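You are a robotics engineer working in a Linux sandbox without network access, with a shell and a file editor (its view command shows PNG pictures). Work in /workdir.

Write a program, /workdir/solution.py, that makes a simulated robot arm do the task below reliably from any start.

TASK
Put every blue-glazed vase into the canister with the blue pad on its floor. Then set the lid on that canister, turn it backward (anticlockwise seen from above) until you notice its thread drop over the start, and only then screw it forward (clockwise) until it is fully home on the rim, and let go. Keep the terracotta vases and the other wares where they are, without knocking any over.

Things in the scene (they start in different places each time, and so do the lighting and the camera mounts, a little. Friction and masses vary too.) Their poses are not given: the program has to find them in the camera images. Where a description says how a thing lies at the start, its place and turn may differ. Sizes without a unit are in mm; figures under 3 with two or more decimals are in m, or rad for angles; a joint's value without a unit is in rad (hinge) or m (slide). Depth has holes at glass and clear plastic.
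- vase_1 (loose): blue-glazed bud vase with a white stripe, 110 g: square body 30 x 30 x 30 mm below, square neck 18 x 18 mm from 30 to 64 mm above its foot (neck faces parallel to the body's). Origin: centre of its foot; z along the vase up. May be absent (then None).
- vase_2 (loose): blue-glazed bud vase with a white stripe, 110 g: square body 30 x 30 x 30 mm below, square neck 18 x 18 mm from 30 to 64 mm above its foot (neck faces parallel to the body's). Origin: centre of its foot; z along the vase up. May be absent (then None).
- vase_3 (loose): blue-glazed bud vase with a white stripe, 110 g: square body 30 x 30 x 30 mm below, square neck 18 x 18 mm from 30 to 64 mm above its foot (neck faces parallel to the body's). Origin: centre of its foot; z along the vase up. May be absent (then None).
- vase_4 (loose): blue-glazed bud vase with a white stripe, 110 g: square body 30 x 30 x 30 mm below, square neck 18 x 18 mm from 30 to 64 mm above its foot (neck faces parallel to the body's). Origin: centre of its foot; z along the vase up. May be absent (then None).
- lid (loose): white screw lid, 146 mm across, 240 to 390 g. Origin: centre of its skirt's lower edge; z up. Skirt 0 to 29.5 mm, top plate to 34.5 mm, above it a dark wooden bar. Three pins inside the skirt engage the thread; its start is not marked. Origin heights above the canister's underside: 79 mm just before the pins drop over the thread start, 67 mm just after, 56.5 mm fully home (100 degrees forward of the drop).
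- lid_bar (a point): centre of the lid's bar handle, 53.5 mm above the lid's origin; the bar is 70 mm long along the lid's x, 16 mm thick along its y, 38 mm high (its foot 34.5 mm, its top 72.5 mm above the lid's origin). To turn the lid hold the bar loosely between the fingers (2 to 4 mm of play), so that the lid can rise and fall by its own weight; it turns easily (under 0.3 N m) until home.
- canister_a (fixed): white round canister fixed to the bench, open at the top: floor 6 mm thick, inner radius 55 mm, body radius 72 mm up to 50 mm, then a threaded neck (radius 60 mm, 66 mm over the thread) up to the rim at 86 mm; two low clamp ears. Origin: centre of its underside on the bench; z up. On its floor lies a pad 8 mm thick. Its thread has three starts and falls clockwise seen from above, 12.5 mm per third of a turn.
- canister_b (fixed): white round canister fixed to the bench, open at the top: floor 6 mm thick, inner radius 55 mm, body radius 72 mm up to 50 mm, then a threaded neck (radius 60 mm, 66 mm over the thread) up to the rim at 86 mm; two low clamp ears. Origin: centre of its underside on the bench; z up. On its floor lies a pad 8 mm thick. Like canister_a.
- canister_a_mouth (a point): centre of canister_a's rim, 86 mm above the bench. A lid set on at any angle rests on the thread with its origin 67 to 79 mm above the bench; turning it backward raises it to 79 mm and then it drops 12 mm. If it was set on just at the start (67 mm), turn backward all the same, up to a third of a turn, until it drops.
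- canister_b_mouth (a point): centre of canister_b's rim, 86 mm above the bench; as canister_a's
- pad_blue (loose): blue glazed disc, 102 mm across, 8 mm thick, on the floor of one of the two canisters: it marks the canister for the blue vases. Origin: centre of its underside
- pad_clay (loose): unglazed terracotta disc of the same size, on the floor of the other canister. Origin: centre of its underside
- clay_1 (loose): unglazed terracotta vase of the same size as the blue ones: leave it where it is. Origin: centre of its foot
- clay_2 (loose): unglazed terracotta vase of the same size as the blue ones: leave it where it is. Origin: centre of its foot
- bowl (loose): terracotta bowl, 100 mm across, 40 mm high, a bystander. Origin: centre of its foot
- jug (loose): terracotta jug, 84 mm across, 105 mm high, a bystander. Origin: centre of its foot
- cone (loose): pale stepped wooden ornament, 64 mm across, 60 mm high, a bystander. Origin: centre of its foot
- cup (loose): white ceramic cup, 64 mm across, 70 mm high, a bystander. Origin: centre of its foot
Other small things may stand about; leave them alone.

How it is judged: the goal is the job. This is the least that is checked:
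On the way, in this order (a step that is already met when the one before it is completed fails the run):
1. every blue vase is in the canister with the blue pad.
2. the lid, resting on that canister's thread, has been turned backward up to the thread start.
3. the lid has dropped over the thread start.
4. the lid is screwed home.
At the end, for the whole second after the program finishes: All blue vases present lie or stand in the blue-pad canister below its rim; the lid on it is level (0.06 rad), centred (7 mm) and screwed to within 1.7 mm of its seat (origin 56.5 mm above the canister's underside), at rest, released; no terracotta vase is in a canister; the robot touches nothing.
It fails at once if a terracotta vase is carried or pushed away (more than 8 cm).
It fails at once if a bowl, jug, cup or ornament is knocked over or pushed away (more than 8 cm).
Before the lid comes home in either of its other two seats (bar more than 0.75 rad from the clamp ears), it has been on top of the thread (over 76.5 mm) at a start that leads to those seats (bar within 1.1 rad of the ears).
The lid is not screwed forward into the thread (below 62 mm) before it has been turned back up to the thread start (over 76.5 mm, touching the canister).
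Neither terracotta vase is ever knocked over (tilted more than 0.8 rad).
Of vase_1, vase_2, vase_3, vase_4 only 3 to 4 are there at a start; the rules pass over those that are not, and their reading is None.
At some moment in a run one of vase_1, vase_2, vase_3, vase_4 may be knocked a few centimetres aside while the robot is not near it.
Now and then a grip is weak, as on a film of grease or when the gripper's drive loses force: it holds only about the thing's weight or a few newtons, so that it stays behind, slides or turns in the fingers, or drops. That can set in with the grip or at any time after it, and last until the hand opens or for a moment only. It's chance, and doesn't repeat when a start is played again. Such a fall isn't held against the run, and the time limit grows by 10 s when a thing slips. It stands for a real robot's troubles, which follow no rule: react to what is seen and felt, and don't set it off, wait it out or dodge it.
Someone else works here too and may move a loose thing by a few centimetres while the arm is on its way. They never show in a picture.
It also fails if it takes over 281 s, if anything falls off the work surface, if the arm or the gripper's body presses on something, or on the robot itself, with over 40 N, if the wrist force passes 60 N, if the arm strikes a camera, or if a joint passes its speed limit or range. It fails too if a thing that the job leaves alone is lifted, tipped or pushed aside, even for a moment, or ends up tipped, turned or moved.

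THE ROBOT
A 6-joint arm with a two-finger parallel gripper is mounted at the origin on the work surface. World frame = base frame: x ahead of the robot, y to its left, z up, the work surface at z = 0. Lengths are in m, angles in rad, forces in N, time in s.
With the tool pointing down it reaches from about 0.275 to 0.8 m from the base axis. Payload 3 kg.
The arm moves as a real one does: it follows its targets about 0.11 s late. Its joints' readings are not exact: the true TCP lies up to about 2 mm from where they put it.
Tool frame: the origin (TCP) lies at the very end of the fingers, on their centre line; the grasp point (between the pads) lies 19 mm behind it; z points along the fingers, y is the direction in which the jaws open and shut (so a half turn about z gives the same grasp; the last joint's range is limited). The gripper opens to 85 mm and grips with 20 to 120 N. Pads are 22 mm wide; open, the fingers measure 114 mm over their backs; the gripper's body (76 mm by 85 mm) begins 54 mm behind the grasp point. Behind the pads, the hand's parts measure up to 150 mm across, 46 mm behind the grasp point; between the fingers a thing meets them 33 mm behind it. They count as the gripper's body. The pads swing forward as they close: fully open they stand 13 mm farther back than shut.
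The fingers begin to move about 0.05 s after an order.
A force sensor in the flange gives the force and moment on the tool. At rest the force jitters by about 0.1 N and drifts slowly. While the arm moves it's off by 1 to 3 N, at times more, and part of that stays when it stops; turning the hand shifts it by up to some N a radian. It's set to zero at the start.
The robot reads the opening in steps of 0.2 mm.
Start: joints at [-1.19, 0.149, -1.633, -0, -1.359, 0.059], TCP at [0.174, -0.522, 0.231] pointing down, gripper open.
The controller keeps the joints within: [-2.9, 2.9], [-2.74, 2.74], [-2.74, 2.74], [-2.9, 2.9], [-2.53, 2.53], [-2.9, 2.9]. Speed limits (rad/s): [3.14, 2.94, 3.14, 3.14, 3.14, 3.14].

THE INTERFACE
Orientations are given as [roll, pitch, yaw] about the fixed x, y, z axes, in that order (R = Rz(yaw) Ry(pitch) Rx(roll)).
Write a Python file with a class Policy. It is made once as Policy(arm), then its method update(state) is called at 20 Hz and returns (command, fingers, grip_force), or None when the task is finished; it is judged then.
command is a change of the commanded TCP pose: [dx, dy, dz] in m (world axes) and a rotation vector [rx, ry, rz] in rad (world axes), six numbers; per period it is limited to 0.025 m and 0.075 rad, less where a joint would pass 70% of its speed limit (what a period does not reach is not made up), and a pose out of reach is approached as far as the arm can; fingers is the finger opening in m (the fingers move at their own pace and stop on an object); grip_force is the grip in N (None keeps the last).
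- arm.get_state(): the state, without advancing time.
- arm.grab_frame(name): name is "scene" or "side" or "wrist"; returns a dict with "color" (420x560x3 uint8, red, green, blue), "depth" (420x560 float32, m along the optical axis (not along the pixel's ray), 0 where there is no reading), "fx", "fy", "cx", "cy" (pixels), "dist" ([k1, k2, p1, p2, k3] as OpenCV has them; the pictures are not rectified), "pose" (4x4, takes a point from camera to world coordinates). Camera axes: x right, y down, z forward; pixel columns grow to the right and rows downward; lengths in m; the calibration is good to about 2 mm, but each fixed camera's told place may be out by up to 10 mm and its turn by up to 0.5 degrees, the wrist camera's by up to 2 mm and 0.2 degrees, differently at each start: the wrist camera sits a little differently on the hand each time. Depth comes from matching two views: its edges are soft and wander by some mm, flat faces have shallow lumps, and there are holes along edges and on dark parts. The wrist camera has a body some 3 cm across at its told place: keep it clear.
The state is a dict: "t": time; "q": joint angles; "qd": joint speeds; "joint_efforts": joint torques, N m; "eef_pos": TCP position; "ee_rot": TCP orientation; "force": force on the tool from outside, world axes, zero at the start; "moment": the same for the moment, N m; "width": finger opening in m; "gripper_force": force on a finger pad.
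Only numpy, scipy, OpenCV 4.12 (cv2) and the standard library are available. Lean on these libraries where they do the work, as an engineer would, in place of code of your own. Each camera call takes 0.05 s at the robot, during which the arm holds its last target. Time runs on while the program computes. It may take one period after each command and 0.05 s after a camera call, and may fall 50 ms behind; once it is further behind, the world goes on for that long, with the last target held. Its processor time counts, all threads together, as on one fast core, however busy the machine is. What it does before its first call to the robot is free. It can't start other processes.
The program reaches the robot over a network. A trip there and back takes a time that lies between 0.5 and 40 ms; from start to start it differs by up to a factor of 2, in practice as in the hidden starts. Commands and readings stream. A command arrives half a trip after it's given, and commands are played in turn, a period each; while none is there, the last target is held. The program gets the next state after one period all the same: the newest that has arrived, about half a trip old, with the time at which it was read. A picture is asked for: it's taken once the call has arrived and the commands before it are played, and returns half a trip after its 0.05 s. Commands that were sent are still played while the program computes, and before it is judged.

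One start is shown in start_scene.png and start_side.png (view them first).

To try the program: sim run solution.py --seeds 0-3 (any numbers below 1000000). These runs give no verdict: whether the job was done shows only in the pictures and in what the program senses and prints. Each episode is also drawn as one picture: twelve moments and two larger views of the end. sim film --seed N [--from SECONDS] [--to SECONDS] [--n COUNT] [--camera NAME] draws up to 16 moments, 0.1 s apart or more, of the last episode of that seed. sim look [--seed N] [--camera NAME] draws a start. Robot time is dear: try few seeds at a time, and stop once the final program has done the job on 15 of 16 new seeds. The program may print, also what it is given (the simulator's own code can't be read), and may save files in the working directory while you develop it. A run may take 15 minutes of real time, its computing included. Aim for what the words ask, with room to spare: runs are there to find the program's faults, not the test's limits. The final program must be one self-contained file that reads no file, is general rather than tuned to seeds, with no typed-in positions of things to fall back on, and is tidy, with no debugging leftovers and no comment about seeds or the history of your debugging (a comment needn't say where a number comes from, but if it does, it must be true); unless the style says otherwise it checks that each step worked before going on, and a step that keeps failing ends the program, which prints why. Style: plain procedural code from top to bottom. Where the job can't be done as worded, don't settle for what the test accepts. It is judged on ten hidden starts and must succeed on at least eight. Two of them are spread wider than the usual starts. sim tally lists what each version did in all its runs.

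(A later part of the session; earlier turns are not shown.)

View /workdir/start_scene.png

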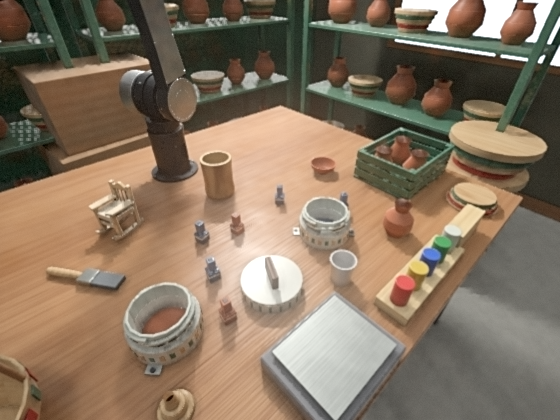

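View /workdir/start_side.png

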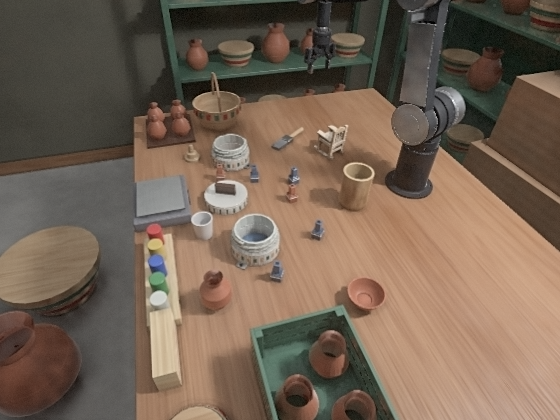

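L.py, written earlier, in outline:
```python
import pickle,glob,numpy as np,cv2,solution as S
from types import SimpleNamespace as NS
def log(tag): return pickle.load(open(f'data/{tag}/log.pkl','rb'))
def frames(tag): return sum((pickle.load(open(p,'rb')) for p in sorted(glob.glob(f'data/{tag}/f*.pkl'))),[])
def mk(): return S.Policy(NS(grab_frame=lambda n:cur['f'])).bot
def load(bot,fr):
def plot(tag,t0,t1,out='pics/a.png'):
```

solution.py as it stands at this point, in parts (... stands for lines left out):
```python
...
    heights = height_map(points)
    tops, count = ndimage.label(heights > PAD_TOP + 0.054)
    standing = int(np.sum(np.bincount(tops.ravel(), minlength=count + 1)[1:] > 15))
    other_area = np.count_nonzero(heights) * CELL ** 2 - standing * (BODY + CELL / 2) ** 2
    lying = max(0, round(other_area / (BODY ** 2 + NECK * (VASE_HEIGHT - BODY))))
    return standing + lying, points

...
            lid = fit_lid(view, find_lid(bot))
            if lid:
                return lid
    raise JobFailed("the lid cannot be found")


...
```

```bash
cd /workdir; python3 -c "
from L import *
F=frames('18252');bot=mk()
sheet([f for f in F if f[2]['t']>102][:4]+F[-4:],'pics/c.png')
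for f in F:
    load(bot,f)
    if f[0]=='look':
        v=S.look(bot)
        if 100<f[2]['t']<112: g=S.find_lid(bot);print(f[2]['t'],g,S.fit_lid(v,g))
h=S.height_map(bot.points)[190:290,230:330]
cv2.imwrite('pics/a.png',cv2.resize(cv2.applyColorMap((h*1600).clip(0,255).astype(np.uint8),cv2.COLORMAP_TURBO),None,fx=6,fy=6,interpolation=0))
"
```

View /workdir/pics/c.png

View /workdir/pics/a.png

```text
106.7917 None None
107.6417 None None
109.9083 None None
111.1167 None None
```

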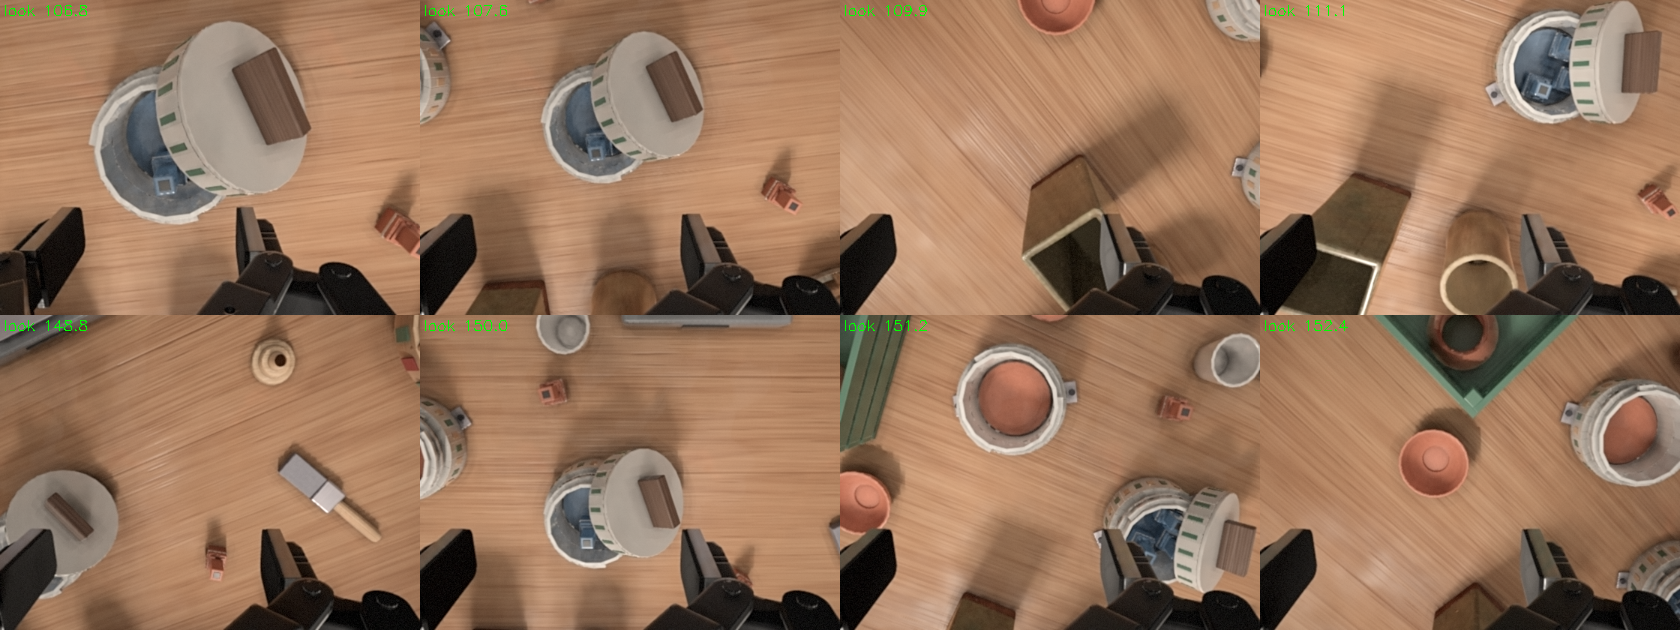

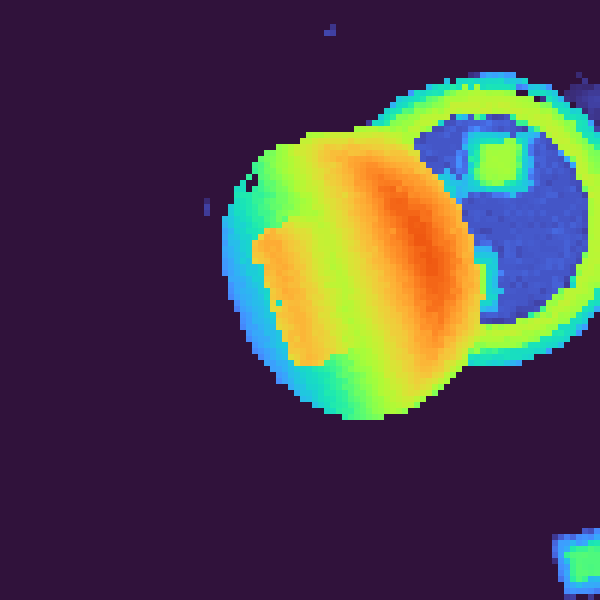

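```bash
cd /workdir; python3 - <<'E'
s=open('solution.py').read()
def rep(a,b):
    global s
    assert s.count(a)==1,a
    s=s.replace(a,b)
rep('''    other_area = np.count_nonzero(heights) * CELL ** 2 - standing * (BODY + CELL / 2) ** 2
''','''    # Soft depth edges make a standing vase look a little narrower than it is.
    other_area = np.count_nonzero(heights) * CELL ** 2 - standing * (BODY - 0.003) ** 2
''')
rep('"the lid cannot be found"','"the lid is not to be seen, or lies too steeply to be gripped"')
open('solution.py','w').write(s)
E
cat solution.py | sed -n 1,470p; awk 'length>100{print FILENAME":"NR": "length}' solution.py
```

```bash
cd /workdir; sed -n '471,$p' solution.py
```

```text
"""Pack the blue vases into the blue-pad canister and screw its lid home.

Everything is found with the wrist camera.  A hand pose is [x, y, z, yaw, tilt]: the jaw axis
stays level, and tilt leans the hand about it, toward the camera's side.  The steps are
generators that yield one command per period; `do_job` at the bottom calls them in order.
"""
from itertools import product
from types import SimpleNamespace

import cv2
import numpy as np
from scipy import ndimage
from scipy.optimize import least_squares
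from scipy.spatial.transform import Rotation

PERIOD = 0.05
OPEN = 0.085
VASE_FORCE, LID_FORCE = 25.0, 45.0
TRIES = 4

VASE_HEIGHT, BODY, NECK = 0.064, 0.030, 0.018
NECK_GRIP, BODY_GRIP = 0.048, 0.014  # where the fingertips go, from the vase's foot
RELEASE_OPENING = 0.023             # as far as the fingers open inside the canister
SLOT = (0.0295, 0.008)              # one of four places that lie round the pad like a pinwheel

RIM, INNER_RADIUS, PAD_TOP = 0.086, 0.055, 0.014
LID_RADIUS, PLATE, BAR_HEIGHT, BAR_WIDTH = 0.073, 0.0345, 0.038, 0.016
LID_TOP, LID_DROPPED, LID_HOME = 0.079, 0.067, 0.0565
LEAD = 0.0125 / np.radians(120)     # thread's fall per radian
BAR_GRIP = PLATE + 0.012            # fingertips above the lid's origin
LOOSE_OPENING = BAR_WIDTH + 0.0035
BAR_OPENING, BAR_RETREAT = 0.045, 0.06
SET_ON_YAW = -0.3                   # leaves the last joint room to turn the lid both ways

CELL = 0.003                        # top view of the bench
GRID_ORIGIN, GRID_SHAPE = np.array([-0.15, -0.9]), (350, 600)
UP = np.array([0.0, 0.0, 1.0])


class JobFailed(Exception):
    """The job cannot be finished; the message says why."""


def note(bot, text):
    print(f"[{bot.state['t']:5.1f} s] {text}")


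# ---------------------------------------------------------------- geometry

def rotation(pose):
    return Rotation.from_euler("xyz", [np.pi, pose[4], pose[3]])


def to_tool(points, pose):
    return (points - pose[:3]) @ rotation(pose).as_matrix()


def azimuth(point):
    return np.arctan2(point[1], point[0])


def radial(points, centre):
    return np.hypot(points[..., 0] - centre[0], points[..., 1] - centre[1])


def nearest_turn(angle, reference, period):
    """The angle, give or take whole periods, that is nearest to the reference."""
    return angle + period * np.round((reference - angle) / period)


def raised(pose, height):
    return pose + [0, 0, height, 0, 0]


def backed_off(pose, distance):
    return np.r_[pose[:3] - distance * rotation(pose).apply(UP), pose[3:]]


def box_distance(points, centre, half):
    """Signed distance from points to an axis-aligned box."""
    over = np.abs(points - centre) - half
    return np.linalg.norm(np.maximum(over, 0), axis=-1) + np.minimum(over.max(axis=-1), 0)


def joint_angles(pose):
    """The arm's six angles for a pose, near enough for planning, and the wrist's distance."""
    shoulder, upper_arm, forearm, hand = 0.283, 0.377, 0.504, 0.319
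    wrist = backed_off(pose, hand)[:3] - shoulder * UP
    span, base = np.linalg.norm(wrist), azimuth(wrist)
    pitch, elbow = np.arccos(np.clip(
        [(span ** 2 + forearm ** 2 - upper_arm ** 2) / (2 * span * forearm),
         (span ** 2 - forearm ** 2 - upper_arm ** 2) / (2 * upper_arm * forearm)], -1, 1))
    pitch += np.arccos(wrist[2] / span)
    swing, bend, roll = (Rotation.from_euler("ZY", [base, pitch]).inv()
                         * rotation(pose)).as_euler("ZYZ")
    roll = nearest_turn(roll + np.pi, base - pose[3], 2 * np.pi)
    return np.array([base, pitch - elbow, elbow, swing, bend, roll]), span


def reachable(pose):
    """Whether the arm reaches the pose clear of its joint limits and of a straight wrist."""
    (_, _, _, swing, bend, roll), span = joint_angles(pose)
    return (0.29 < span < 0.86 and radial(backed_off(pose, 0.319), (0, 0)) > 0.26
            and abs(swing) < 1.3 and 0.55 < bend < 2.3 and abs(roll) < 2.6)


def hand_clearance(obstacles, pose, opening):
    """Least distance from the obstacle points to the hand; -1 if the hand meets the bench."""
    jaw = opening / 2
    parts = (((-0.011, -jaw - 0.0145, -0.08), (0.011, jaw + 0.0145, 0.0)),      # fingers
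             ((-0.019, -jaw - 0.033, -0.10), (0.019, jaw + 0.033, -0.042)),     # knuckles
             ((-0.019, -0.070, -0.12), (0.019, 0.070, -0.065)),                 # links
             ((-0.038, -0.043, -0.17), (0.038, 0.043, -0.073)),                 # body
             ((0.0, -0.025, -0.20), (0.095, 0.050, -0.125)),                    # camera
             ((-0.060, -0.075, -0.38), (0.060, 0.075, -0.17)))                  # wrist
    local, rise = to_tool(obstacles, pose), rotation(pose).as_matrix()[2]
    least = 1.0
    for low, high in np.array(parts):
        centre, half = (low + high) / 2, (high - low) / 2
        if pose[2] + rise @ centre - np.abs(rise) @ half < 0.002:
            return -1.0
        least = min(least, box_distance(local, centre, half).min(initial=1.0))
    return least


# ---------------------------------------------------------------- motion

def measured_pose(bot):
    _, tilt, yaw = bot.state["ee_rot"]
    return np.r_[bot.state["eef_pos"], nearest_turn(yaw, bot.goal[3], 2 * np.pi), tilt]


def step(bot, pose):
    """Command the pose for one period."""
    turn = (rotation(pose) * rotation(bot.goal).inv()).as_rotvec()
    shift = pose[:3] - bot.goal[:3]
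    bot.goal = np.array(pose, float)
    yield np.r_[shift, turn], bot.opening, bot.grip


def wait(bot, seconds):
    for _ in range(round(seconds / PERIOD)):
        yield from step(bot, bot.goal)


def settle(bot, tolerance=0.0007):
    """Wait until the arm has arrived, and make up for any part of a move that it has lost."""
    yield from wait(bot, 0.2)
    for _ in range(16):
        if np.abs(bot.goal[:3] - bot.state["eef_pos"]).max() < tolerance:
            break
        yield from wait(bot, PERIOD)
    wanted, actual = bot.goal, measured_pose(bot)
    if np.abs(wanted - actual)[:3].max() > 0.01 or np.abs(wanted - actual)[3:].max() > 0.04:
        bot.goal = actual
        yield from move(bot, wanted, 0.1)
        yield from wait(bot, 0.3)


def lost_hold(bot):
    """Whether fingers that should be holding something have closed on nothing."""
    return bot.opening == 0 and bot.state["width"] < BAR_WIDTH - 0.004


def move(bot, pose, speed=0.45, stop=lost_hold):
    """Move smoothly along a line.  Returns False if `stop(bot)` ended the move early."""
    start, change = bot.goal, pose - bot.goal
    length, angle = np.linalg.norm(change[:3]), np.linalg.norm(change[3:])
    joints = [joint_angles(start + share * change)[0] for share in np.linspace(0, 1, 5)]
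    joint_travel = 4 * np.abs(np.diff(joints, axis=0)).max()
    cruise = max(length / speed, angle / 1.4, joint_travel / 1.7)
    duration = max(cruise * np.pi / 2, np.sqrt(length / 0.32), np.sqrt(angle / 1.2), PERIOD)
    count = int(np.ceil(duration / PERIOD))
    for share in 0.5 - 0.5 * np.cos(np.pi * np.arange(1, count + 1) / count):
        yield from step(bot, start + share * change)
        if stop and stop(bot):
            return False
    return True


def feel_way(bot, pose, speed, limit):
    """Move to the pose (True), unless the force changes by `limit` or the load is lost (False)."""
    rest = bot.state["force"]

    def trouble(bot):
        return np.linalg.norm(bot.state["force"] - rest) > limit or lost_hold(bot)

    if (yield from move(bot, pose, speed, trouble)):
        yield from wait(bot, 0.15)
        if not trouble(bot):
            return True
    yield from step(bot, np.r_[bot.state["eef_pos"] + 0.06 * speed * UP, bot.goal[3:]])
    yield from wait(bot, 0.2)
    return False


def travel(bot, pose, hang=0.0, load_radius=0.0):
    """Go up, across and down, with the hand and a load hanging `hang` below it clear of things."""
    start, along = bot.goal, pose[:2] - bot.goal[:2]
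    share = np.clip((bot.points[:, :2] - start[:2]) @ along / (along @ along + 1e-9), 0, 1)
    aside = np.linalg.norm(bot.points[:, :2] - start[:2] - share[:, None] * along, axis=1)
    heights = bot.points[:, 2]
    safe = 0.022 + max(heights[aside < 0.11].max(initial=VASE_HEIGHT),
                       heights[aside < load_radius + 0.03].max(initial=VASE_HEIGHT) + hang)
    steep = max(abs(start[4]), abs(pose[4])) > 0.3
    if steep:
        safe = max(safe, 0.15)
    leaving, arriving = (raised(end, max(safe - end[2], 0.0)) for end in (start, pose))
    waypoints = [leaving, arriving, pose]
    if steep:   # cross with the hand upright, which keeps the wrist from straightening
        waypoints[1:1] = [np.r_[leaving[:4], 0.0], np.r_[arriving[:4], 0.0]]
    for waypoint in waypoints:
        if np.allclose(waypoint, bot.goal):
            continue
        if steep and waypoint is pose:
            yield from settle(bot, 0.003)
        if not (yield from move(bot, waypoint, 0.3 if hang else 0.45)):
            return False
    return True


def is_above(bot, grasp, distance):
    """Whether the hand is lined up with the grasp and no farther from it than the distance."""
    offset = to_tool(grasp[:3], bot.goal)
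    return (np.hypot(*offset[:2]) < 0.004 and offset[2] < distance
            and np.abs(grasp[3:] - bot.goal[3:]).max() < 0.2)


def set_fingers(bot, opening):
    """Order an opening, wait until the fingers stand still, and return their width."""
    bot.opening = opening
    yield from wait(bot, 0.2)
    for _ in range(30):
        before = bot.state["width"]
        yield from wait(bot, 0.1)
        if abs(bot.state["width"] - before) < 0.0003:
            break
    return bot.state["width"]


def draw_away(bot, pose):
    """Reverse out of a tight place.  The joints stick unevenly, so break them loose slowly."""
    change = pose - bot.goal
    yield from move(bot, bot.goal + 0.003 * change / np.linalg.norm(change[:3]), 0.012, None)
    yield from wait(bot, 0.3)
    yield from move(bot, pose, 0.1, None)


def let_go(bot, opening, retreat):
    yield from set_fingers(bot, opening)
    yield from draw_away(bot, backed_off(bot.goal, retreat))


# ---------------------------------------------------------------- camera and bench map

def snapshot(bot, stride=1):
    """One wrist picture as world points, without the smear along depth edges."""
    frame = bot.arm.grab_frame("wrist")
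    depth, camera = frame["depth"], frame["pose"].copy()
    lens = np.array([[frame["fx"], 0, frame["cx"]], [0, frame["fy"], frame["cy"]], [0, 0, 1]])
    if bot.rays is None:
        pixels = np.indices(depth.shape, np.float32)[::-1].reshape(2, -1).T
        rays = cv2.undistortPoints(pixels[:, None].copy(), lens, frame["dist"])
        bot.rays = np.dstack([rays.reshape(*depth.shape, 2), np.ones_like(depth)])
    camera[:3, 3] += rotation(bot.goal).apply(bot.camera_shift) - bot.bench_level * UP
    kernel = np.ones((3, 3), np.uint8)
    spread = cv2.dilate(depth, kernel) - cv2.erode(np.where(depth > 0, depth, 9), kernel)
    keep = np.zeros(depth.shape, bool)
    keep[::stride, ::stride] = True
    smooth = (depth > 0) & (spread < 0.004 + 0.02 * depth)
    keep &= smooth & (cv2.blur(smooth.astype(np.float32), (5, 5)) > 0.5)
    points = (bot.rays[keep] * depth[keep, None]) @ camera[:3, :3].T + camera[:3, 3]
    red, green, blue = frame["color"][keep].T.astype(np.float32)
    return SimpleNamespace(points=points, blue=(blue > 1.12 * red + 4) & (blue > green),
                           colour=frame["color"], depth=depth, camera=camera, lens=lens,
                           k1=frame["dist"][0])


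def project(view, points):
    """Column, row and depth of world points in a picture."""
    local = (points - view.camera[:3, 3]) @ view.camera[:3, :3]
    rays = local[..., :2] / np.maximum(local[..., 2:], 1e-3)
    bend = 1 + view.k1 * np.minimum((rays ** 2).sum(axis=-1, keepdims=True), 1)
    pixels = rays * bend * view.lens.diagonal()[:2] + view.lens[:2, 2]
    return pixels[..., 0], pixels[..., 1], local[..., 2]


def look(bot):
    """Take a picture with the hand empty, renew the map, and return what stands on the bench."""
    view = snapshot(bot)
    near_bench = view.points[np.abs(view.points[:, 2]) < 0.006, 2]
    if len(near_bench) > 2000:
        level = np.median(near_bench[::7])
        bot.bench_level += level
        view.points[:, 2] -= level
        view.camera[2, 3] -= level
    rows, columns, on_grid = grid_cells(view.points[::3])
    bot.seen[rows[on_grid], columns[on_grid]] = True
    keep = (view.points[:, 2] > 0.005) & (view.points[:, 2] < 0.3)
    points, blue = view.points[keep], view.blue[keep]
    keep = box_distance(to_tool(points, bot.goal), (0, 0, -0.1), (0.04, 0.085, 0.105)) > 0
    keep &= grid_cells(points)[2] & (radial(points, (0, 0)) > 0.13)
    view.points, view.blue = points[keep], blue[keep]

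    # Forget old points that this picture sees through, skip stray new ones, keep one per voxel.
    u, v, depth = project(view, bot.points)
    u, v = np.round([u, v]).astype(int)
    stale = (u >= 0) & (u < view.depth.shape[1]) & (v >= 0) & (v < view.depth.shape[0])
    stale[stale] = view.depth[v[stale], u[stale]] > depth[stale] + 0.005
    _, members, counts = np.unique(voxel(view.points, 0.006), return_inverse=True,
                                   return_counts=True)
    solid = counts[members] > 3
    merged = np.vstack([view.points[solid], bot.points[~stale]])
    _, first, members = np.unique(voxel(merged, 0.0025), return_index=True, return_inverse=True)
    bot.points = merged[first]
    bot.blue = np.bincount(members, np.r_[view.blue[solid], bot.blue[~stale]]) > 0
    return view


def voxel(points, size):
    return np.floor(points / size).astype(np.int64) @ [1 << 24, 1 << 12, 1]


def grid_cells(points):
    rows, columns = np.floor((points[:, :2] - GRID_ORIGIN) / CELL).astype(int).T
    on_grid = (rows >= 0) & (rows < GRID_SHAPE[0]) & (columns >= 0) & (columns < GRID_SHAPE[1])
    return rows, columns, on_grid


def cell_centre(cell):
    return GRID_ORIGIN + (np.asarray(cell) + 0.5) * CELL


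def height_map(points):
    heights = np.zeros(GRID_SHAPE, np.float32)
    np.maximum.at(heights, grid_cells(points)[:2], points[:, 2].astype(np.float32))
    return heights


def ring_mean(image, inner, outer, weight=lambda x, y: 1.0):
    """For every cell, the mean of weight * image over a ring round it."""
    x, y = np.mgrid[-25:26, -25:26] * CELL
    ring = (np.hypot(x, y) >= inner) & (np.hypot(x, y) <= outer)
    return cv2.filter2D(image.astype(np.float64), -1, ring * weight(x, y) / ring.sum())


def look_from(bot, point, height, yaw=None, tilt=0.0):
    """Take the empty hand to a pose above the point and look."""
    if yaw is None:
        yaw = np.clip(bot.goal[3], azimuth(point) - 2.3, azimuth(point) + 2.3)
    pose, tall = np.r_[point[:2], height, yaw, tilt], bot.points[bot.points[:, 2] > height - 0.03]
    while hand_clearance(tall, pose, OPEN) < 0.015:
        pose = raised(pose, 0.02)
    while joint_angles(pose)[1] > 0.85:
        pose[:2] *= 0.98
    yield from travel(bot, pose)
    yield from settle(bot, 0.002)
    return look(bot)


def survey(bot):
    """Sweep the camera over the bench in two arcs."""
    bot.opening = OPEN
    yield from move(bot, raised(bot.goal, 0.37 - bot.goal[2]))
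    side = 1.0 if bot.goal[1] > 0 else -1.0
    arcs = [(0.46, a) for a in (0.9, 0.3, -0.3, -0.9)] + \
           [(0.66, a) for a in (-0.8, -0.4, 0.0, 0.4, 0.8)]
    for radius, angle in arcs:
        point = radius * np.array([np.cos(side * angle), np.sin(side * angle)])
        yield from look_from(bot, point, 0.37, side * angle)


# ---------------------------------------------------------------- canister

def fit_circle(points, centre, radius):
    fit = least_squares(lambda c: radial(points, c) - c[2], [*centre[:2], radius],
                        loss="soft_l1", f_scale=0.001)
    return fit.x[:2], fit.x[2]


def locate_canister(bot):
    """Find the blue-pad canister.  Two opposite views of it also calibrate the camera's place."""
    rim = ring_mean(np.abs(height_map(bot.points) - RIM) < 0.008, 0.054, 0.061)
    on_pad = bot.blue & (np.abs(bot.points[:, 2] - PAD_TOP) < 0.005)
    pad = ring_mean(height_map(bot.points[on_pad]) > 0, 0.0, 0.045)
    cell = np.unravel_index(np.argmax(rim * pad), GRID_SHAPE)
    if rim[cell] < 0.4 or pad[cell] < 0.2:
        raise JobFailed("no canister with a blue pad is in sight")
    centre, found = cell_centre(cell), []
    first = azimuth(centre) + np.pi / 2 * (1 if bot.goal[3] > azimuth(centre) else -1)
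    for yaw in (first, 2 * azimuth(centre) - first):
        points = (yield from look_from(bot, centre, 0.19, yaw)).points
        points = points[(np.abs(points[:, 2] - RIM) < 0.003) & (radial(points, centre) < 0.07)]
        if len(points) < 500:
            raise JobFailed("the canister's rim does not show from close by")
        centre, _ = fit_circle(points, centre, INNER_RADIUS)
        found.append(centre)
    if np.linalg.norm(found[0] - found[1]) > 0.012:
        raise JobFailed("two views of the canister disagree")
    bot.camera_shift = rotation(bot.goal).inv().apply(np.r_[(found[0] - found[1]) / 2, 0])
    return np.mean(found, axis=0)


def inspect_canister(bot, canister):
    """Look straight down into the canister; return the number of vases and their points."""
    yaw = np.clip(bot.goal[3], azimuth(canister) - 2.0, azimuth(canister) + 2.0)
    bot.opening = OPEN
    offset = -0.028 * np.array([np.cos(yaw), np.sin(yaw)])
    offset += 0.022 * np.array([-np.sin(yaw), np.cos(yaw)])
    points = (yield from look_from(bot, canister + offset, 0.19, yaw, tilt=-0.28)).points
    points = points[(radial(points, canister) < INNER_RADIUS - 0.004)
                    & (points[:, 2] > PAD_TOP + 0.012)]
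    heights = height_map(points)
    tops, count = ndimage.label(heights > PAD_TOP + 0.054)
    standing = int(np.sum(np.bincount(tops.ravel(), minlength=count + 1)[1:] > 15))
    # Soft depth edges make a standing vase look a little narrower than it is.
    other_area = np.count_nonzero(heights) * CELL ** 2 - standing * (BODY - 0.003) ** 2
    lying = max(0, round(other_area / (BODY ** 2 + NECK * (VASE_HEIGHT - BODY))))
    return standing + lying, points


def choose_slot(canister, contents, count):
    """A free place [x, y, yaw] for a vase and the fingers that leaves room for more vases."""
    pitch, size = 0.0005, 321
    wall = INNER_RADIUS - np.hypot(*(np.indices((size, size)) - size // 2)) * pitch

    def room(points, outline, places):
        free = np.ones((size, size), np.uint8)
        free[tuple(np.round((points[:, :2] - canister) / pitch).astype(int).T + size // 2)] = 0
        field = np.minimum(cv2.distanceTransform(free, cv2.DIST_L2, 5) * pitch, wall + 0.001)
        spots = (places[..., 0] + 1j * places[..., 1])[..., None] \
            + np.exp(1j * places[..., 2])[..., None] * outline
        return ndimage.map_coordinates(field, np.array([spots.real, spots.imag]) / pitch + size // 2,
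                                       order=1).min(axis=-1)

    def clearance(places):
        square = np.array([x + 1j * y for x, y in product(np.linspace(-1, 1, 9), repeat=2)])
        fingers = 0.008 * square.real + 1j * (RELEASE_OPENING / 2 + 0.0145) * square.imag
        return np.minimum(room(contents, square * BODY / 2, places),
                          room(contents[contents[:, 2] > PAD_TOP + 0.040], fingers, places))

    yaws = np.radians(np.arange(0, 90, 2))[:, None] + np.arange(4) * np.pi / 2
    wheels = []
    for mirror in (1, -1):
        spots = (SLOT[0] + 1j * mirror * SLOT[1]) * np.exp(1j * yaws)
        wheels.append(np.stack([spots.real, spots.imag, yaws], axis=-1))
    wheels = np.concatenate(wheels)
    gaps = clearance(wheels)
    for wanted in range(max(4 - count, 1), 0, -1):
        best = np.sort(gaps, axis=1)[:, -wanted:]
        wheel = np.argmax(best[:, 0] + 0.01 * best.sum(axis=1))
        if best[wheel, 0] > 0.003:
            return wheels[wheel, np.argmax(gaps[wheel])] + [*canister, 0]
    steps = np.arange(-0.036, 0.037, 0.002)
    places = np.array(list(product(steps, steps, np.radians(np.arange(0, 180, 10)))))
    gaps = clearance(places)
    if gaps.max() < 0.001:
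        raise JobFailed("the vases in the canister leave no room for the next one")
    return places[np.argmax(gaps)] + [*canister, 0]


# ---------------------------------------------------------------- finding vases

def vase_distance(points, foot, turn):
    local = (points - foot) @ turn.as_matrix()
    return np.minimum(box_distance(local, (0, 0, BODY / 2), BODY / 2),
                      box_distance(local, (0, 0, VASE_HEIGHT / 2),
                                   (NECK / 2, NECK / 2, VASE_HEIGHT / 2)))


solution.py:433: 101
solution.py:732: 105
solution.py:741: 101
solution.py:799: 102
solution.py:824: 102
solution.py:873: 101
solution.py:952: 101
solution.py:957: 101
```

```text
def fit_vase(points, foot, turn):
    """Refine a vase's pose on points of its surface."""
    points = points[::len(points) // 600 + 1]
    fit = least_squares(
        lambda x: vase_distance(points, foot + x[:3], Rotation.from_rotvec(x[3:]) * turn),
        np.zeros(6), loss="cauchy", f_scale=0.0015, x_scale=[1, 1, 1, 30, 30, 30],
        ftol=1e-4, gtol=None, max_nfev=25)
    return SimpleNamespace(foot=foot + fit.x[:3], turn=Rotation.from_rotvec(fit.x[3:]) * turn,
                           cost=fit.cost)


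def straighten(vase, points):
    """For a vase that stands, take the upright pose under the centre of its top face."""
    top = points[points[:, 2] > vase.foot[2] + VASE_HEIGHT - 0.003]
    if vase.turn.apply(UP)[2] < np.cos(0.13) or len(top) < 10:
        return vase
    centre, sides, _ = cv2.minAreaRect(top[:, :2].astype(np.float32) * 1000)
    whole = np.abs(np.array(sides) / 1000 - NECK).max() < 0.004
    centre = np.array(centre) / 1000 if whole else on_axis(vase)[:2]
    return SimpleNamespace(foot=np.r_[centre, np.median(top[:, 2]) - VASE_HEIGHT],
                           turn=Rotation.from_euler("z", azimuth(vase.turn.apply([1, 0, 0]))))


def best_vase(points):
    """The vase, standing or lying, that best explains a cluster of points."""
    top = points[points[:, 2] > points[:, 2].max() - 0.006].mean(axis=0)
    middle = points.mean(axis=0)
    guesses = [(np.r_[top[:2], floor], Rotation.from_rotvec(yaw * UP)) for floor, yaw
               in product((0.0, top[2] - VASE_HEIGHT + 0.002), np.radians([0, 22, 45, 68]))]
    for yaw, lean in product(np.radians(np.arange(0, 360, 20)), np.radians([90, 60, 30])):
        turn = Rotation.from_euler("ZY", [yaw, lean])
        guesses.append((middle - turn.apply(0.028 * UP) - 0.009 * UP, turn))
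    sample = points[::len(points) // 150 + 1]
    guesses.sort(key=lambda g: np.minimum(np.abs(vase_distance(sample, *g)), 0.006).mean())
    return min((fit_vase(points, *guess) for guess in guesses[:3]), key=lambda vase: vase.cost)


def find_vases(points, blue, canister):
    """Poses of the blue vases among the points, leaving out those that are down in the canister."""
    packed = (radial(points, canister) < INNER_RADIUS + 0.002) & (points[:, 2] < RIM - 0.03)
    candidates = points[blue & ~packed & (points[:, 2] < RIM + 0.09)]
    labels, count = ndimage.label(ndimage.binary_dilation(height_map(candidates) > 0))
    labels = labels[grid_cells(candidates)[:2]]
    vases = []
    for label in range(1, count + 1):
        cluster = candidates[labels == label]
        for _ in range(4):
            if len(cluster) < 60 or cluster[:, 2].max() < 0.024:
                break
            seed = cluster[np.argmax(cluster[:, 2])]
            if radial(seed, canister) < INNER_RADIUS and seed[2] < RIM - 0.001:
                break
            close = np.linalg.norm(cluster - seed, axis=1) < 0.075
            vase = best_vase(cluster[close])
            nearby = points[vase_distance(points, vase.foot, vase.turn) < 0.003]
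            if len(nearby) < 60:
                break
            vase = fit_vase(nearby, vase.foot, vase.turn)
            distance = vase_distance(cluster, vase.foot, vase.turn)
            along = (nearby - vase.foot) @ vase.turn.apply(UP)
            if (np.sum(np.abs(distance) < 0.002) > 0.6 * np.sum(distance < 0.012)
                    and np.sum(along < BODY + 0.003) > 15
                    and np.sum(along > VASE_HEIGHT - 0.012) > 10):
                vases.append(straighten(vase, nearby))
                cluster = cluster[distance > 0.005]
            else:
                cluster = cluster[~close]
    return vases


def on_axis(vase, height=NECK_GRIP):
    return vase.foot + vase.turn.apply(height * UP)


def find_again(view, vase, canister):
    """The vase nearest to where this one was.  Glare may hide the colour of one that stayed."""
    close = radial(view.points, vase.foot) < 0.12
    points = view.points[close]
    same = np.abs(vase_distance(points, vase.foot, vase.turn)) < 0.002
    vases = find_vases(points, view.blue[close] | same, canister)
    return min(vases, key=lambda other: radial(other.foot, vase.foot), default=None)


# ---------------------------------------------------------------- moving vases

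def can_stand(grip, lean):
    """Whether a vase so held can be set on its foot with the hand clear of the bench."""
    return grip > BODY and -0.9 < lean < 1.2


def plan_vase_grasp(bot, vase):
    """The grasp with the most room, by the neck if that can be done; None if there is none."""
    near = bot.points[radial(bot.points, vase.foot) < 0.4]
    obstacles = near[vase_distance(near, vase.foot, vase.turn) > 0.006]
    obstacles = obstacles[(radial(obstacles, vase.foot) < 0.09) | (obstacles[:, 2] > 0.05)][::2]
    *faces, axis = vase.turn.as_matrix().T
    flattest = min(abs(face[2]) for face in faces)
    upright = axis[2] > 0.985
    grips = list(product((NECK_GRIP, NECK_GRIP + 0.004), (0.036, 0.027)))
    if axis[2] < 0.5:
        grips.append((BODY_GRIP, 0.040))
    best, best_score = None, -np.inf
    for face, half_turns in product(faces, range(-2, 3)):
        yaw = azimuth(face) + np.pi / 2 + half_turns * np.pi
        if abs(face[2]) > flattest + 0.3 or abs(yaw - azimuth(vase.foot)) > 2.5:
            continue
        slant = np.arctan2(axis @ [np.cos(yaw), np.sin(yaw), 0], axis[2])
        tilts = [0.0] if upright else slant * np.array([1, 0.7, 0.5, 0.38, 0.27, 0, -0.2])
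        for tilt, (grip, opening) in product(tilts, grips):
            lean = slant - tilt
            pose = backed_off(np.r_[on_axis(vase, grip), yaw, tilt], -0.006 * abs(np.sin(lean)))
            if (abs(tilt) > 0.85 or abs(lean) > 2.0
                    or not (reachable(pose) and reachable(raised(pose, 0.15)))):
                continue
            gap = hand_clearance(obstacles, pose, opening)
            score = (min(gap, 0.012) + 0.3 * opening - min(abs(grip - NECK_GRIP), 0.008)
                     - 0.0015 * abs(yaw - bot.goal[3]) - 0.004 * abs(lean)
                     + 0.012 * can_stand(grip, lean) + 0.02 * is_above(bot, pose, 0.045))
            if gap > 0.001 and score > best_score:
                best_score = score
                best = SimpleNamespace(pose=pose, opening=opening, grip=grip, lean=lean)
    return best


def in_fingers(grip, x, z, lean):
    """A held vase in the hand's frame: the point `grip` up its axis lies at (x, 0, z)."""
    turn = Rotation.from_euler("y", np.pi - lean)
    point = np.array([x, 0.0, z])
    return SimpleNamespace(grip=grip, point=point, lean=lean, turn=turn,
                           foot=point - turn.apply(grip * UP), width=NECK if grip > BODY else BODY)


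def pick_vase(bot, vase, canister):
    """Grip a vase and lift it.  Returns its pose in the hand, or None."""
    bot.opening = 0.06
    plan = plan_vase_grasp(bot, vase)
    yaw = plan.pose[3] if plan and not plan.pose[4] else None
    view = yield from look_from(bot, on_axis(vase), max(0.16, on_axis(vase)[2] + 0.09), yaw)
    for _ in range(TRIES):
        # Come down in stages, and go on only if the vase is still where it was last seen.
        vase = find_again(view, vase, canister)
        plan = vase and plan_vase_grasp(bot, vase)
        if not plan:
            note(bot, "no room to grip the vase" if vase else "the vase is not where it was")
            return None
        grasp, opening = plan.pose, plan.opening
        if is_above(bot, grasp, 0.045):
            break
        bot.opening = opening
        above = backed_off(grasp, 0.07)
        if radial(above, bot.goal) > 0.01 or np.abs(above[3:] - bot.goal[3:]).max() > 0.2:
            yield from travel(bot, above)
            yield from settle(bot, 0.002)
        if not (yield from feel_way(bot, backed_off(grasp, 0.034), 0.12, 10.0)):
            note(bot, "touched something above the vase")
            return None
        yield from settle(bot, 0.002)
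        view = look(bot)
    else:
        note(bot, "the vase does not stay in one place")
        return None

    yield from move(bot, backed_off(grasp, 0.024), 0.06)
    if not (yield from feel_way(bot, grasp, 0.035, 6.0)):
        note(bot, "touched something beside the vase")
        yield from let_go(bot, opening, 0.05)
        return None
    yield from settle(bot)
    x, _, z = to_tool(on_axis(vase, plan.grip), grasp)
    held = in_fingers(plan.grip, x, z, plan.lean)
    width = yield from set_fingers(bot, 0.0)
    if abs(width - held.width) > 0.004:
        note(bot, f"the fingers closed to {width * 1000:.0f} mm, which does not fit the vase")
        yield from let_go(bot, opening, 0.05)
        return None
    keep = vase_distance(bot.points, vase.foot, vase.turn) > 0.006
    bot.points, bot.blue = bot.points[keep], bot.blue[keep]
    yield from draw_away(bot, raised(grasp, 0.02))
    yield from wait(bot, 0.25)
    held = vase_in_hand(bot, held)
    if not held:
        note(bot, "the vase stayed behind")
        yield from let_go(bot, opening, 0.05)
    return held


def vase_in_hand(bot, held):
    """Check the held vase by eye: its pose in the hand now, or None if it is not held."""
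    if abs(bot.state["width"] - held.width) > 0.005:
        return None
    points = snapshot(bot, 2).points
    points = to_tool(points[points[:, 2] > 0.008], measured_pose(bot))
    points = points[(np.abs(points[:, 1]) < 0.005) & (points[:, 2] > -0.035)
                    & (np.linalg.norm(points - held.point, axis=1) < 0.056)]
    if len(points) < 40:
        return None

    def misfit(x):
        vase = in_fingers(held.grip, *x)
        return vase_distance(points, vase.foot, vase.turn)

    best, low, high = None, [-0.018, -0.018, -2.2], [0.018, 0.018, 2.2]
    for slide, turn in product((0, 0.008), (0, -0.5, 0.5, -1, 1)):
        start = np.clip([held.point[0], held.point[2] + slide, held.lean + turn], low, high)
        fit = least_squares(misfit, start, bounds=(low, high), loss="cauchy", f_scale=0.0015,
                            x_scale=[0.01, 0.01, 0.3], gtol=None, max_nfev=20)
        if best is None or fit.cost < best.cost:
            best = fit
        if np.mean(np.abs(best.fun) < 0.002) > 0.9:
            break
    return in_fingers(held.grip, *best.x)


def pose_to_set_down(held, place, yaw):
    """The hand pose that stands the held vase on a place or, if it cannot, lays it down there."""
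    tilt, foot = -held.lean, place
    if not can_stand(held.grip, held.lean):
        tilt, foot = tilt - np.sign(tilt) * np.pi / 2, place + (BODY / 2 + 0.001) * UP
    pose = np.r_[0, 0, 0, yaw, tilt]
    pose[:3] = foot - rotation(pose).apply(held.foot)
    return pose


def set_vase_down(bot, held, foot, yaw, lift, opening):
    """Carry the vase to `lift` above a place, check it, lower it and let go.

    Returns whether it was set down, and its pose in the hand if it is still held.
    """
    pose = pose_to_set_down(held, foot, yaw)
    if (yield from travel(bot, raised(pose, lift), VASE_HEIGHT - 0.012, 0.03)):
        yield from settle(bot)
    held = vase_in_hand(bot, held)
    if not held:
        note(bot, "the vase slipped out of the fingers")
        yield from wait(bot, 0.5)
        return False, None
    planned, pose = pose, pose_to_set_down(held, foot, yaw)
    if abs(pose[4] - planned[4]) > 0.15:
        note(bot, "the vase turned in the fingers")
        return False, held
    if radial(pose, planned) > 0.001 or abs(pose[4] - planned[4]) > 0.03:
        yield from move(bot, raised(pose, lift))
        yield from settle(bot)
    if (yield from feel_way(bot, raised(pose, 0.008), 0.07, 7.0)):
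        yield from settle(bot)
        yield from feel_way(bot, raised(pose, 0.0003), 0.012, 4.0)
    if lost_hold(bot):
        note(bot, "the vase slipped out of the fingers")
        yield from draw_away(bot, raised(bot.goal, 0.05))
        return False, None
    if bot.goal[2] > pose[2] + 0.006:
        note(bot, "the vase met something on its way down")
        yield from draw_away(bot, raised(pose, lift + 0.01))
        return False, vase_in_hand(bot, held)
    yield from let_go(bot, opening, 0.045)
    return True, None


def place_on_bench(bot, held):
    """A clear place and yaw where the held vase can be set down and gripped better, or None."""
    seen = ndimage.binary_closing(bot.seen, iterations=3)
    room = ndimage.distance_transform_edt(seen & (height_map(bot.points[bot.points[:, 2] > 0.008]) == 0))
    spots = cell_centre(np.argwhere(room[::10, ::10] * CELL > 0.065) * 10)
    spots = spots[np.abs(radial(spots, (0, 0)) - 0.56) < 0.14]
    tall = bot.points[bot.points[:, 2] > 0.015][::4]
    for spot in spots[np.argsort(radial(spots, bot.goal))]:
        foot = np.r_[spot, 0.0]
        yaws = azimuth(spot) + np.linspace(-2.4, 2.4, 13)
        for yaw in yaws[np.argsort(np.abs(yaws - bot.goal[3]))]:
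            pose = pose_to_set_down(held, foot, yaw)
            rows, columns, on_grid = grid_cells(np.array([backed_off(pose, d) for d in (0.15, 0.3)]))
            if not (on_grid.all() and seen[rows, columns].all()
                    and reachable(pose) and reachable(raised(pose, 0.15))
                    and hand_clearance(tall, pose, 0.045) > 0.025):
                continue
            if can_stand(held.grip, held.lean):
                return foot, yaw
            laid = SimpleNamespace(foot=pose[:3] + rotation(pose).apply(held.foot),
                                   turn=rotation(pose) * held.turn)
            if laid.turn.apply(UP)[:2] @ spot > 0:      # neck away from the base
                plan = plan_vase_grasp(bot, laid)
                if plan and can_stand(plan.grip, plan.lean):
                    return foot, yaw
    return None


def set_on_bench(bot, held):
    """Put a vase that is not held upright on the bench, to be gripped afresh."""
    for _ in range(TRIES):
        place = place_on_bench(bot, held)
        if not place:
            raise JobFailed("there is no clear patch of bench to set the vase on")
        note(bot, "setting the vase on the bench to grip it afresh")
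        _, held = yield from set_vase_down(bot, held, *place, 0.03, 0.045)
        if not held:
            return
    raise JobFailed("the vase cannot be set on the bench")


def put_in_canister(bot, held, canister, contents, count):
    """Stand the held vase in a free place.  Returns as `set_vase_down` does."""
    slot = choose_slot(canister, contents, count)
    middle = azimuth(canister)
    yaw = nearest_turn(slot[2], np.clip(bot.goal[3], middle - 0.8, middle + 0.8), np.pi)
    return (yield from set_vase_down(bot, held, np.r_[slot[:2], PAD_TOP], yaw,
                                     RIM - PAD_TOP + 0.022, RELEASE_OPENING))


def pack_vases(bot, canister):
    """Move blue vases until a fresh survey shows none outside the canister."""
    packed, total, tries, fresh = 0, 3, 0, True
    while True:
        count, contents = yield from inspect_canister(bot, canister)
        below_rim = contents[:, 2].max(initial=0.0) < RIM
< truncated lines 315-329 >
...se for vase in vases if plan_vase_grasp(bot, vase)), vases[tries % len(vases)])
        held, done = (yield from pick_vase(bot, vase, canister)), False
        if held and below_rim:
            total = max(total, min(count + 1, 4))
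            if held.width == NECK and abs(held.lean) < 0.15:
                done, held = yield from put_in_canister(bot, held, canister, contents, count)
        if held:
            yield from set_on_bench(bot, held)
        if not done:
            bot.opening = OPEN
            yield from look_from(bot, bot.goal, 0.3)


# ---------------------------------------------------------------- lid

def find_lid(bot):
    """Where the map best shows a flat ring with a bar standing up in its middle, or None."""
    heights = cv2.morphologyEx(height_map(bot.points), cv2.MORPH_CLOSE, np.ones((3, 3), np.uint8))
    ring = (0.042, 0.064)
    filled = ring_mean(heights > 0, *ring) + 1e-6
    mean = ring_mean(heights, *ring) / filled
    spread = ring_mean(heights ** 2, *ring) / filled - mean ** 2
    for weight in (lambda x, y: x, lambda x, y: y):
        slope = ring_mean(heights, *ring, weight) - mean * ring_mean(heights > 0, *ring, weight)
        spread -= slope ** 2 / ((ring[0] ** 2 + ring[1] ** 2) / 4)
    misfit = np.sqrt(np.abs(spread)) + 0.5 * np.abs(heights - mean - BAR_HEIGHT) + 0.03 * (1 - filled)
    cell = np.unravel_index(np.argmin(misfit), GRID_SHAPE)
    return np.r_[cell_centre(cell), mean[cell] - PLATE] if misfit[cell] < 0.012 else None


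def fit_lid(view, guess):
    """The lid's origin, up axis and bar yaw from a close view, or None if it does not show."""
    if guess is None:
        return None
    points = view.points[radial(view.points, guess) < LID_RADIUS + 0.015] - guess - PLATE * UP
    ring = points[(np.abs(radial(points, (0, 0)) - 0.053) < 0.011) & (np.abs(points[:, 2]) < 0.03)]
    if len(ring) < 1000:
        return None
    ring = ring[::len(ring) // 1500 + 1]
    a, b, c = least_squares(lambda p: ring[:, :2] @ p[:2] + p[2] - ring[:, 2],
                            [0, 0, np.median(ring[:, 2])], loss="cauchy", f_scale=0.001).x
    normal = np.array([-a, -b, 1]) / np.linalg.norm([a, b, 1])
    turn = Rotation.align_vectors([normal], [UP])[0]
    local = (points - c * UP) @ turn.as_matrix()
    bar = local[(np.abs(local[:, 2] - BAR_HEIGHT) < 0.003) & (radial(local, (0, 0)) < 0.05)]
    if len(bar) < 100:
        return None
    direction = np.linalg.eigh(np.cov(bar[:, :2].T))[1][:, 1]
    base, centre = guess + (PLATE + c) * UP, bar[:, :2].mean(axis=0)

    # The plate's edge is sharper in colour than in depth: find it along spokes from the centre.
    angles = np.radians(np.arange(0, 360, 2))
    spokes = np.c_[np.cos(angles), np.sin(angles)]
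    for reach in (0.012, 0.004):
        radii = LID_RADIUS + np.arange(-reach, reach, 0.0002)
        flat = centre + spokes[:, None] * radii[:, None]
        u, v, depth = np.float32(project(view, base + flat @ turn.as_matrix().T[:2]))
        colours = cv2.remap(view.colour, u, v, cv2.INTER_LINEAR).astype(float)
        contrast = np.linalg.norm(ndimage.gaussian_filter1d(colours, 2, axis=1, order=1), axis=2)
        beyond = cv2.remap(view.depth, u, v, cv2.INTER_NEAREST) - depth
        clear = (beyond[:, -1] > 0.008) & (np.abs(beyond[:, 0]) < 0.005)
        if clear.sum() < 25:
            return None
        edge = flat[np.arange(len(flat)), contrast.argmax(axis=1)][clear]
        fit = least_squares(lambda p: radial(edge, p) - LID_RADIUS, centre,
                            loss="cauchy", f_scale=0.0005, gtol=None)
        centre = fit.x
    if np.median(np.abs(fit.fun)) > 0.0012:
        return None
    return SimpleNamespace(origin=base + turn.apply(np.r_[centre, -PLATE]), normal=normal,
                           yaw=azimuth(turn.apply(np.r_[direction, 0])))


def locate_lid(bot, handled):
    """Find the lid: under the hand if it was just handled, else by the map, surveying if need be."""
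    bot.opening = OPEN
    if handled:
        yield from settle(bot, 0.002)
        lid = fit_lid(look(bot), backed_off(bot.goal, -BAR_GRIP - BAR_RETREAT)[:3])
        if lid:
            return lid
        yield from look_from(bot, bot.goal, 0.33)
    for attempt in range(TRIES):
        if attempt > 1 or find_lid(bot) is None:
            yield from survey(bot)
        guess = find_lid(bot)
        if guess is not None:
            view = yield from look_from(bot, guess, guess[2] + 0.17)
            lid = fit_lid(view, find_lid(bot))
            if lid:
                return lid
    raise JobFailed("the lid is not to be seen, or lies too steeply to be gripped")


def straddle_bar(bot, lid, yaw_wanted):
    """Bring the open fingers down on either side of the bar.  Returns the lid's pose or None."""
    for _ in range(TRIES):
        yaw = nearest_turn(lid.yaw, yaw_wanted, np.pi)
        tilt = np.arctan2(lid.normal @ [np.cos(yaw), np.sin(yaw), 0], lid.normal[2])
        grasp = np.r_[lid.origin + BAR_GRIP * lid.normal, yaw, tilt if abs(tilt) > 0.03 else 0.0]
        if is_above(bot, grasp, BAR_RETREAT + 0.01):
            break
        yield from travel(bot, backed_off(grasp, BAR_RETREAT))
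        yield from settle(bot, 0.002)
        lid = fit_lid(look(bot), find_lid(bot))
        if not lid:
            return None
    else:
        return None
    bot.opening = BAR_OPENING
    if not (yield from feel_way(bot, grasp, 0.07, 8.0)):
        note(bot, "touched something on the way to the bar")
        yield from let_go(bot, BAR_OPENING, BAR_RETREAT)
        return None
    yield from settle(bot)
    return lid


def plate_in_view(bot, centre):
    """Points of the lid's top plate beside the hand, for a lid within reach of the fingers."""
    points = snapshot(bot, 4).points
    local = to_tool(points, bot.goal)
    return points[(radial(points, centre) < 0.062) & (local[:, 0] > 0.02)
                  & (np.abs(local[:, 1]) > 0.016) & (np.abs(local[:, 2] - 0.012) < 0.03)]


def lid_height(bot, centre):
    """Height of the origin of the lid under the hand, or NaN if it does not show."""
    plate = plate_in_view(bot, centre)
    return np.median(plate[:, 2]) - PLATE if len(plate) > 100 else np.nan


def lid_in_hand(bot):
    """The held lid's origin and up axis in the world, or None if it is not in the fingers."""
    if abs(bot.state["width"] - BAR_WIDTH) > 0.004:
        return None
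    pose = measured_pose(bot)
    lid = fit_lid(snapshot(bot), backed_off(pose, -BAR_GRIP)[:3])
    return lid if lid and to_tool(lid.origin, pose)[2] < PLATE + BAR_HEIGHT - 0.008 else None


def on_thread(lid, canister):
    return (radial(lid.origin, canister) < 0.006 and lid.normal[2] > np.cos(0.08)
            and lid.origin[2] < LID_TOP + 0.003)


def set_lid_on(bot, lid, canister):
    """Carry the lid over the canister and lower it until it rests there."""
    yaw = azimuth(canister) + SET_ON_YAW
    tall = bot.points[bot.points[:, 2] > lid.origin[2] + 0.1]
    options = [option for option in lid.yaw + np.pi * np.arange(-2, 3)
               if abs(option - azimuth(lid.origin)) < 2.6]
    options.sort(key=lambda option: abs(option - bot.goal[3]))
    lid = yield from straddle_bar(bot, lid, max(options, key=lambda option: min(0.02, hand_clearance(
        tall, np.r_[lid.origin + BAR_GRIP * UP, option, 0.0], BAR_OPENING))))
    if not lid:
        return
    yield from set_fingers(bot, 0.0)
    keep = (radial(bot.points, lid.origin) > LID_RADIUS + 0.004) | (bot.points[:, 2] < lid.origin[2])
    bot.points, bot.blue = bot.points[keep], bot.blue[keep]
    yield from draw_away(bot, raised(bot.goal, 0.025))
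    yield from wait(bot, 0.25)
    if not lid_in_hand(bot):
        note(bot, "the lid stayed behind")
        yield from let_go(bot, BAR_OPENING, BAR_RETREAT)
        return
    hover = np.r_[canister, RIM + 0.022 + BAR_GRIP, yaw, 0.0]
    yield from travel(bot, hover, BAR_GRIP + 0.005, LID_RADIUS)
    for _ in range(TRIES):
        yield from settle(bot)
        lid, hand = lid_in_hand(bot), measured_pose(bot)
        if not lid:
            note(bot, "the lid slipped out of the fingers")
            yield from let_go(bot, BAR_OPENING, BAR_RETREAT)
            return
        tilt = np.arctan2(lid.normal @ [np.cos(yaw), np.sin(yaw), 0], lid.normal[2])
        if abs(tilt) > 0.025:
            yield from move(bot, bot.goal - [0, 0, 0, 0, tilt], 0.05)
            continue
        landing = np.r_[np.r_[canister, RIM + 0.002] + hand[:3] - lid.origin, bot.goal[3:]]
        if radial(landing, bot.goal) < 0.003:
            break
        yield from move(bot, raised(landing, 0.02), 0.1)
    else:
        raise JobFailed("the lid cannot be held level over the canister")
    yield from move(bot, landing, 0.08)
    yield from settle(bot)
    yield from feel_way(bot, raised(landing, LID_DROPPED - RIM - 0.006), 0.012, 5.0)
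    yield from let_go(bot, BAR_OPENING, BAR_RETREAT)


def fingers_give_way(bot):
    return bot.state["width"] > LOOSE_OPENING + 0.003


def ease_off(bot, direction):
    """Turn the fingers off the bar for a moment, so that the lid sits by its own weight."""
    yield from move(bot, bot.goal + [0, 0, 0, -0.12 * direction, 0])
    yield from wait(bot, 0.3)


def take_hold_loosely(bot, canister, height, direction):
    """Centre the hand with the bar between the fingers, arriving the way the lid will travel.

    Returns the vertical force and the moment about the vertical while nothing is touched.
    """
    pose = np.r_[canister, height + BAR_GRIP, bot.goal[3], 0.0]
    if direction > 0:
        yield from move(bot, raised(pose, -0.007), 0.05)
    yield from move(bot, raised(pose, -0.002), 0.05)
    yield from settle(bot)
    rest = bot.state["force"][2], bot.state["moment"][2]
    yield from set_fingers(bot, LOOSE_OPENING)
    return rest


def turn_back(bot, canister, height):
    """Turn the lid backward until it is seen to climb the thread and drop over its start.

    The hand rises a little faster than the thread, so that the pads never press the lid down.
    """
    rest_force, rest_moment = yield from take_hold_loosely(bot, canister, height, 1)
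    start, lowest, highest, binds = bot.goal[3], np.inf, -np.inf, 0
    while bot.goal[3] < azimuth(canister) + 2.75 and binds < 3 * TRIES:
        height = lid_height(bot, canister)
        if np.isnan(height) or fingers_give_way(bot):
            break
        if height < highest - 0.007:
            if highest > LID_TOP - 0.002 and highest > lowest + 0.0025:
                note(bot, f"the lid dropped from {highest * 1000:.1f} to {height * 1000:.1f} mm "
                          f"after {np.degrees(bot.goal[3] - start):.0f} degrees backward")
                return True
            lowest, highest = height, height
            yield from ease_off(bot, 1)
            yield from take_hold_loosely(bot, canister, height, 1)
        lowest, highest = min(lowest, height), max(highest, height)
        if rest_moment - bot.state["moment"][2] > 0.5 or height > LID_TOP + 0.0015:
            binds += 1
            yield from ease_off(bot, 1)
        for _ in range(2):
            pressing = max(bot.state["force"][2] - rest_force, 0.0)
            rise = 0.025 * LEAD * min(1.3 + 0.3 * pressing, 3.0)
            room = bot.goal[2] < height + BAR_GRIP + 0.008
            yield from step(bot, bot.goal + [0, 0, rise * room, 0.025, 0])
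    note(bot, "the lid was not seen to drop")
    return False


def screw_forward(bot, canister):
    """Turn the lid forward, the hand sinking with it, until it is down and will turn no more."""
    yield from ease_off(bot, 1)
    height = lid_height(bot, canister)
    if np.isnan(height):
        return False
    rest_force, rest_moment = yield from take_hold_loosely(bot, canister, height, -1)
    stops = []
    while bot.goal[3] > azimuth(canister) - 2.7 and len(stops) < 3 * TRIES:
        height = lid_height(bot, canister)
        if np.isnan(height) or fingers_give_way(bot):
            break
        nearly_home = height < LID_HOME + 0.001
        pace = 0.016 if nearly_home else 0.025
        for _ in range(2):
            pressing = bot.state["force"][2] - rest_force
            fall = pace * LEAD * np.clip(0.7 - 0.2 * pressing, 0.0, 2.0)
            room = not nearly_home and bot.goal[2] > height + PLATE + 0.003
            yield from step(bot, bot.goal + [0, 0, -fall * room, -pace, 0])
        torque = bot.state["moment"][2] - rest_moment
        if torque > 0.5:
            stops.append(bot.goal[3])
            yield from ease_off(bot, -1)
            if nearly_home and len(stops) > 1 and stops[-2] - stops[-1] < 0.06:
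                note(bot, f"the lid stops at {height * 1000:.1f} mm under {torque:.2f} N m")
                return True
    note(bot, "the lid was not felt to come home")
    yield from ease_off(bot, -1)
    return False


def close_lid(bot, canister):
    """Set the lid on, turn it back over the thread start, screw it home and check it."""
    bot.grip = LID_FORCE
    started = tight = False
    for attempt in range(2 * TRIES):
        lid = yield from locate_lid(bot, handled=attempt > 0)
        note(bot, f"the lid is {radial(lid.origin, canister) * 1000:.1f} mm from the canister's "
                  f"axis, {lid.origin[2] * 1000:.1f} mm high")
        if not on_thread(lid, canister):
            started = tight = False
            yield from set_lid_on(bot, lid, canister)
            continue
        if started and tight and lid.origin[2] < LID_HOME + 0.0012:
            return
        started = started and lid.origin[2] < LID_DROPPED - 0.003
        yaw = azimuth(canister) + (1.0 if started else -1.0)
        if not (yield from straddle_bar(bot, lid, yaw)):
            continue
        if not started:
            started = yield from turn_back(bot, canister, lid.origin[2])
        if started:
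            tight = yield from screw_forward(bot, canister)
        yield from let_go(bot, BAR_OPENING, BAR_RETREAT)
    raise JobFailed("the lid could not be screwed home")


# ---------------------------------------------------------------- the job

def do_job(bot):
    _, tilt, yaw = bot.state["ee_rot"]
    bot.goal = np.r_[bot.state["eef_pos"], yaw, tilt]
    try:
        yield from survey(bot)
        canister = yield from locate_canister(bot)
        yield from pack_vases(bot, canister)
        yield from close_lid(bot, canister)
        note(bot, "done: the vases are packed and the lid is home")
    except JobFailed as reason:
        note(bot, f"giving up: {reason}")


class Policy:
    def __init__(self, arm):
        self.bot = SimpleNamespace(
            arm=arm, state=None, goal=None, opening=OPEN, grip=VASE_FORCE,
            rays=None, camera_shift=np.zeros(3), bench_level=0.0,
            points=np.zeros((0, 3)), blue=np.zeros(0, bool), seen=np.zeros(GRID_SHAPE, bool))
        self.steps = do_job(self.bot)

    def update(self, state):
        self.bot.state = state
        return next(self.steps, None)
```

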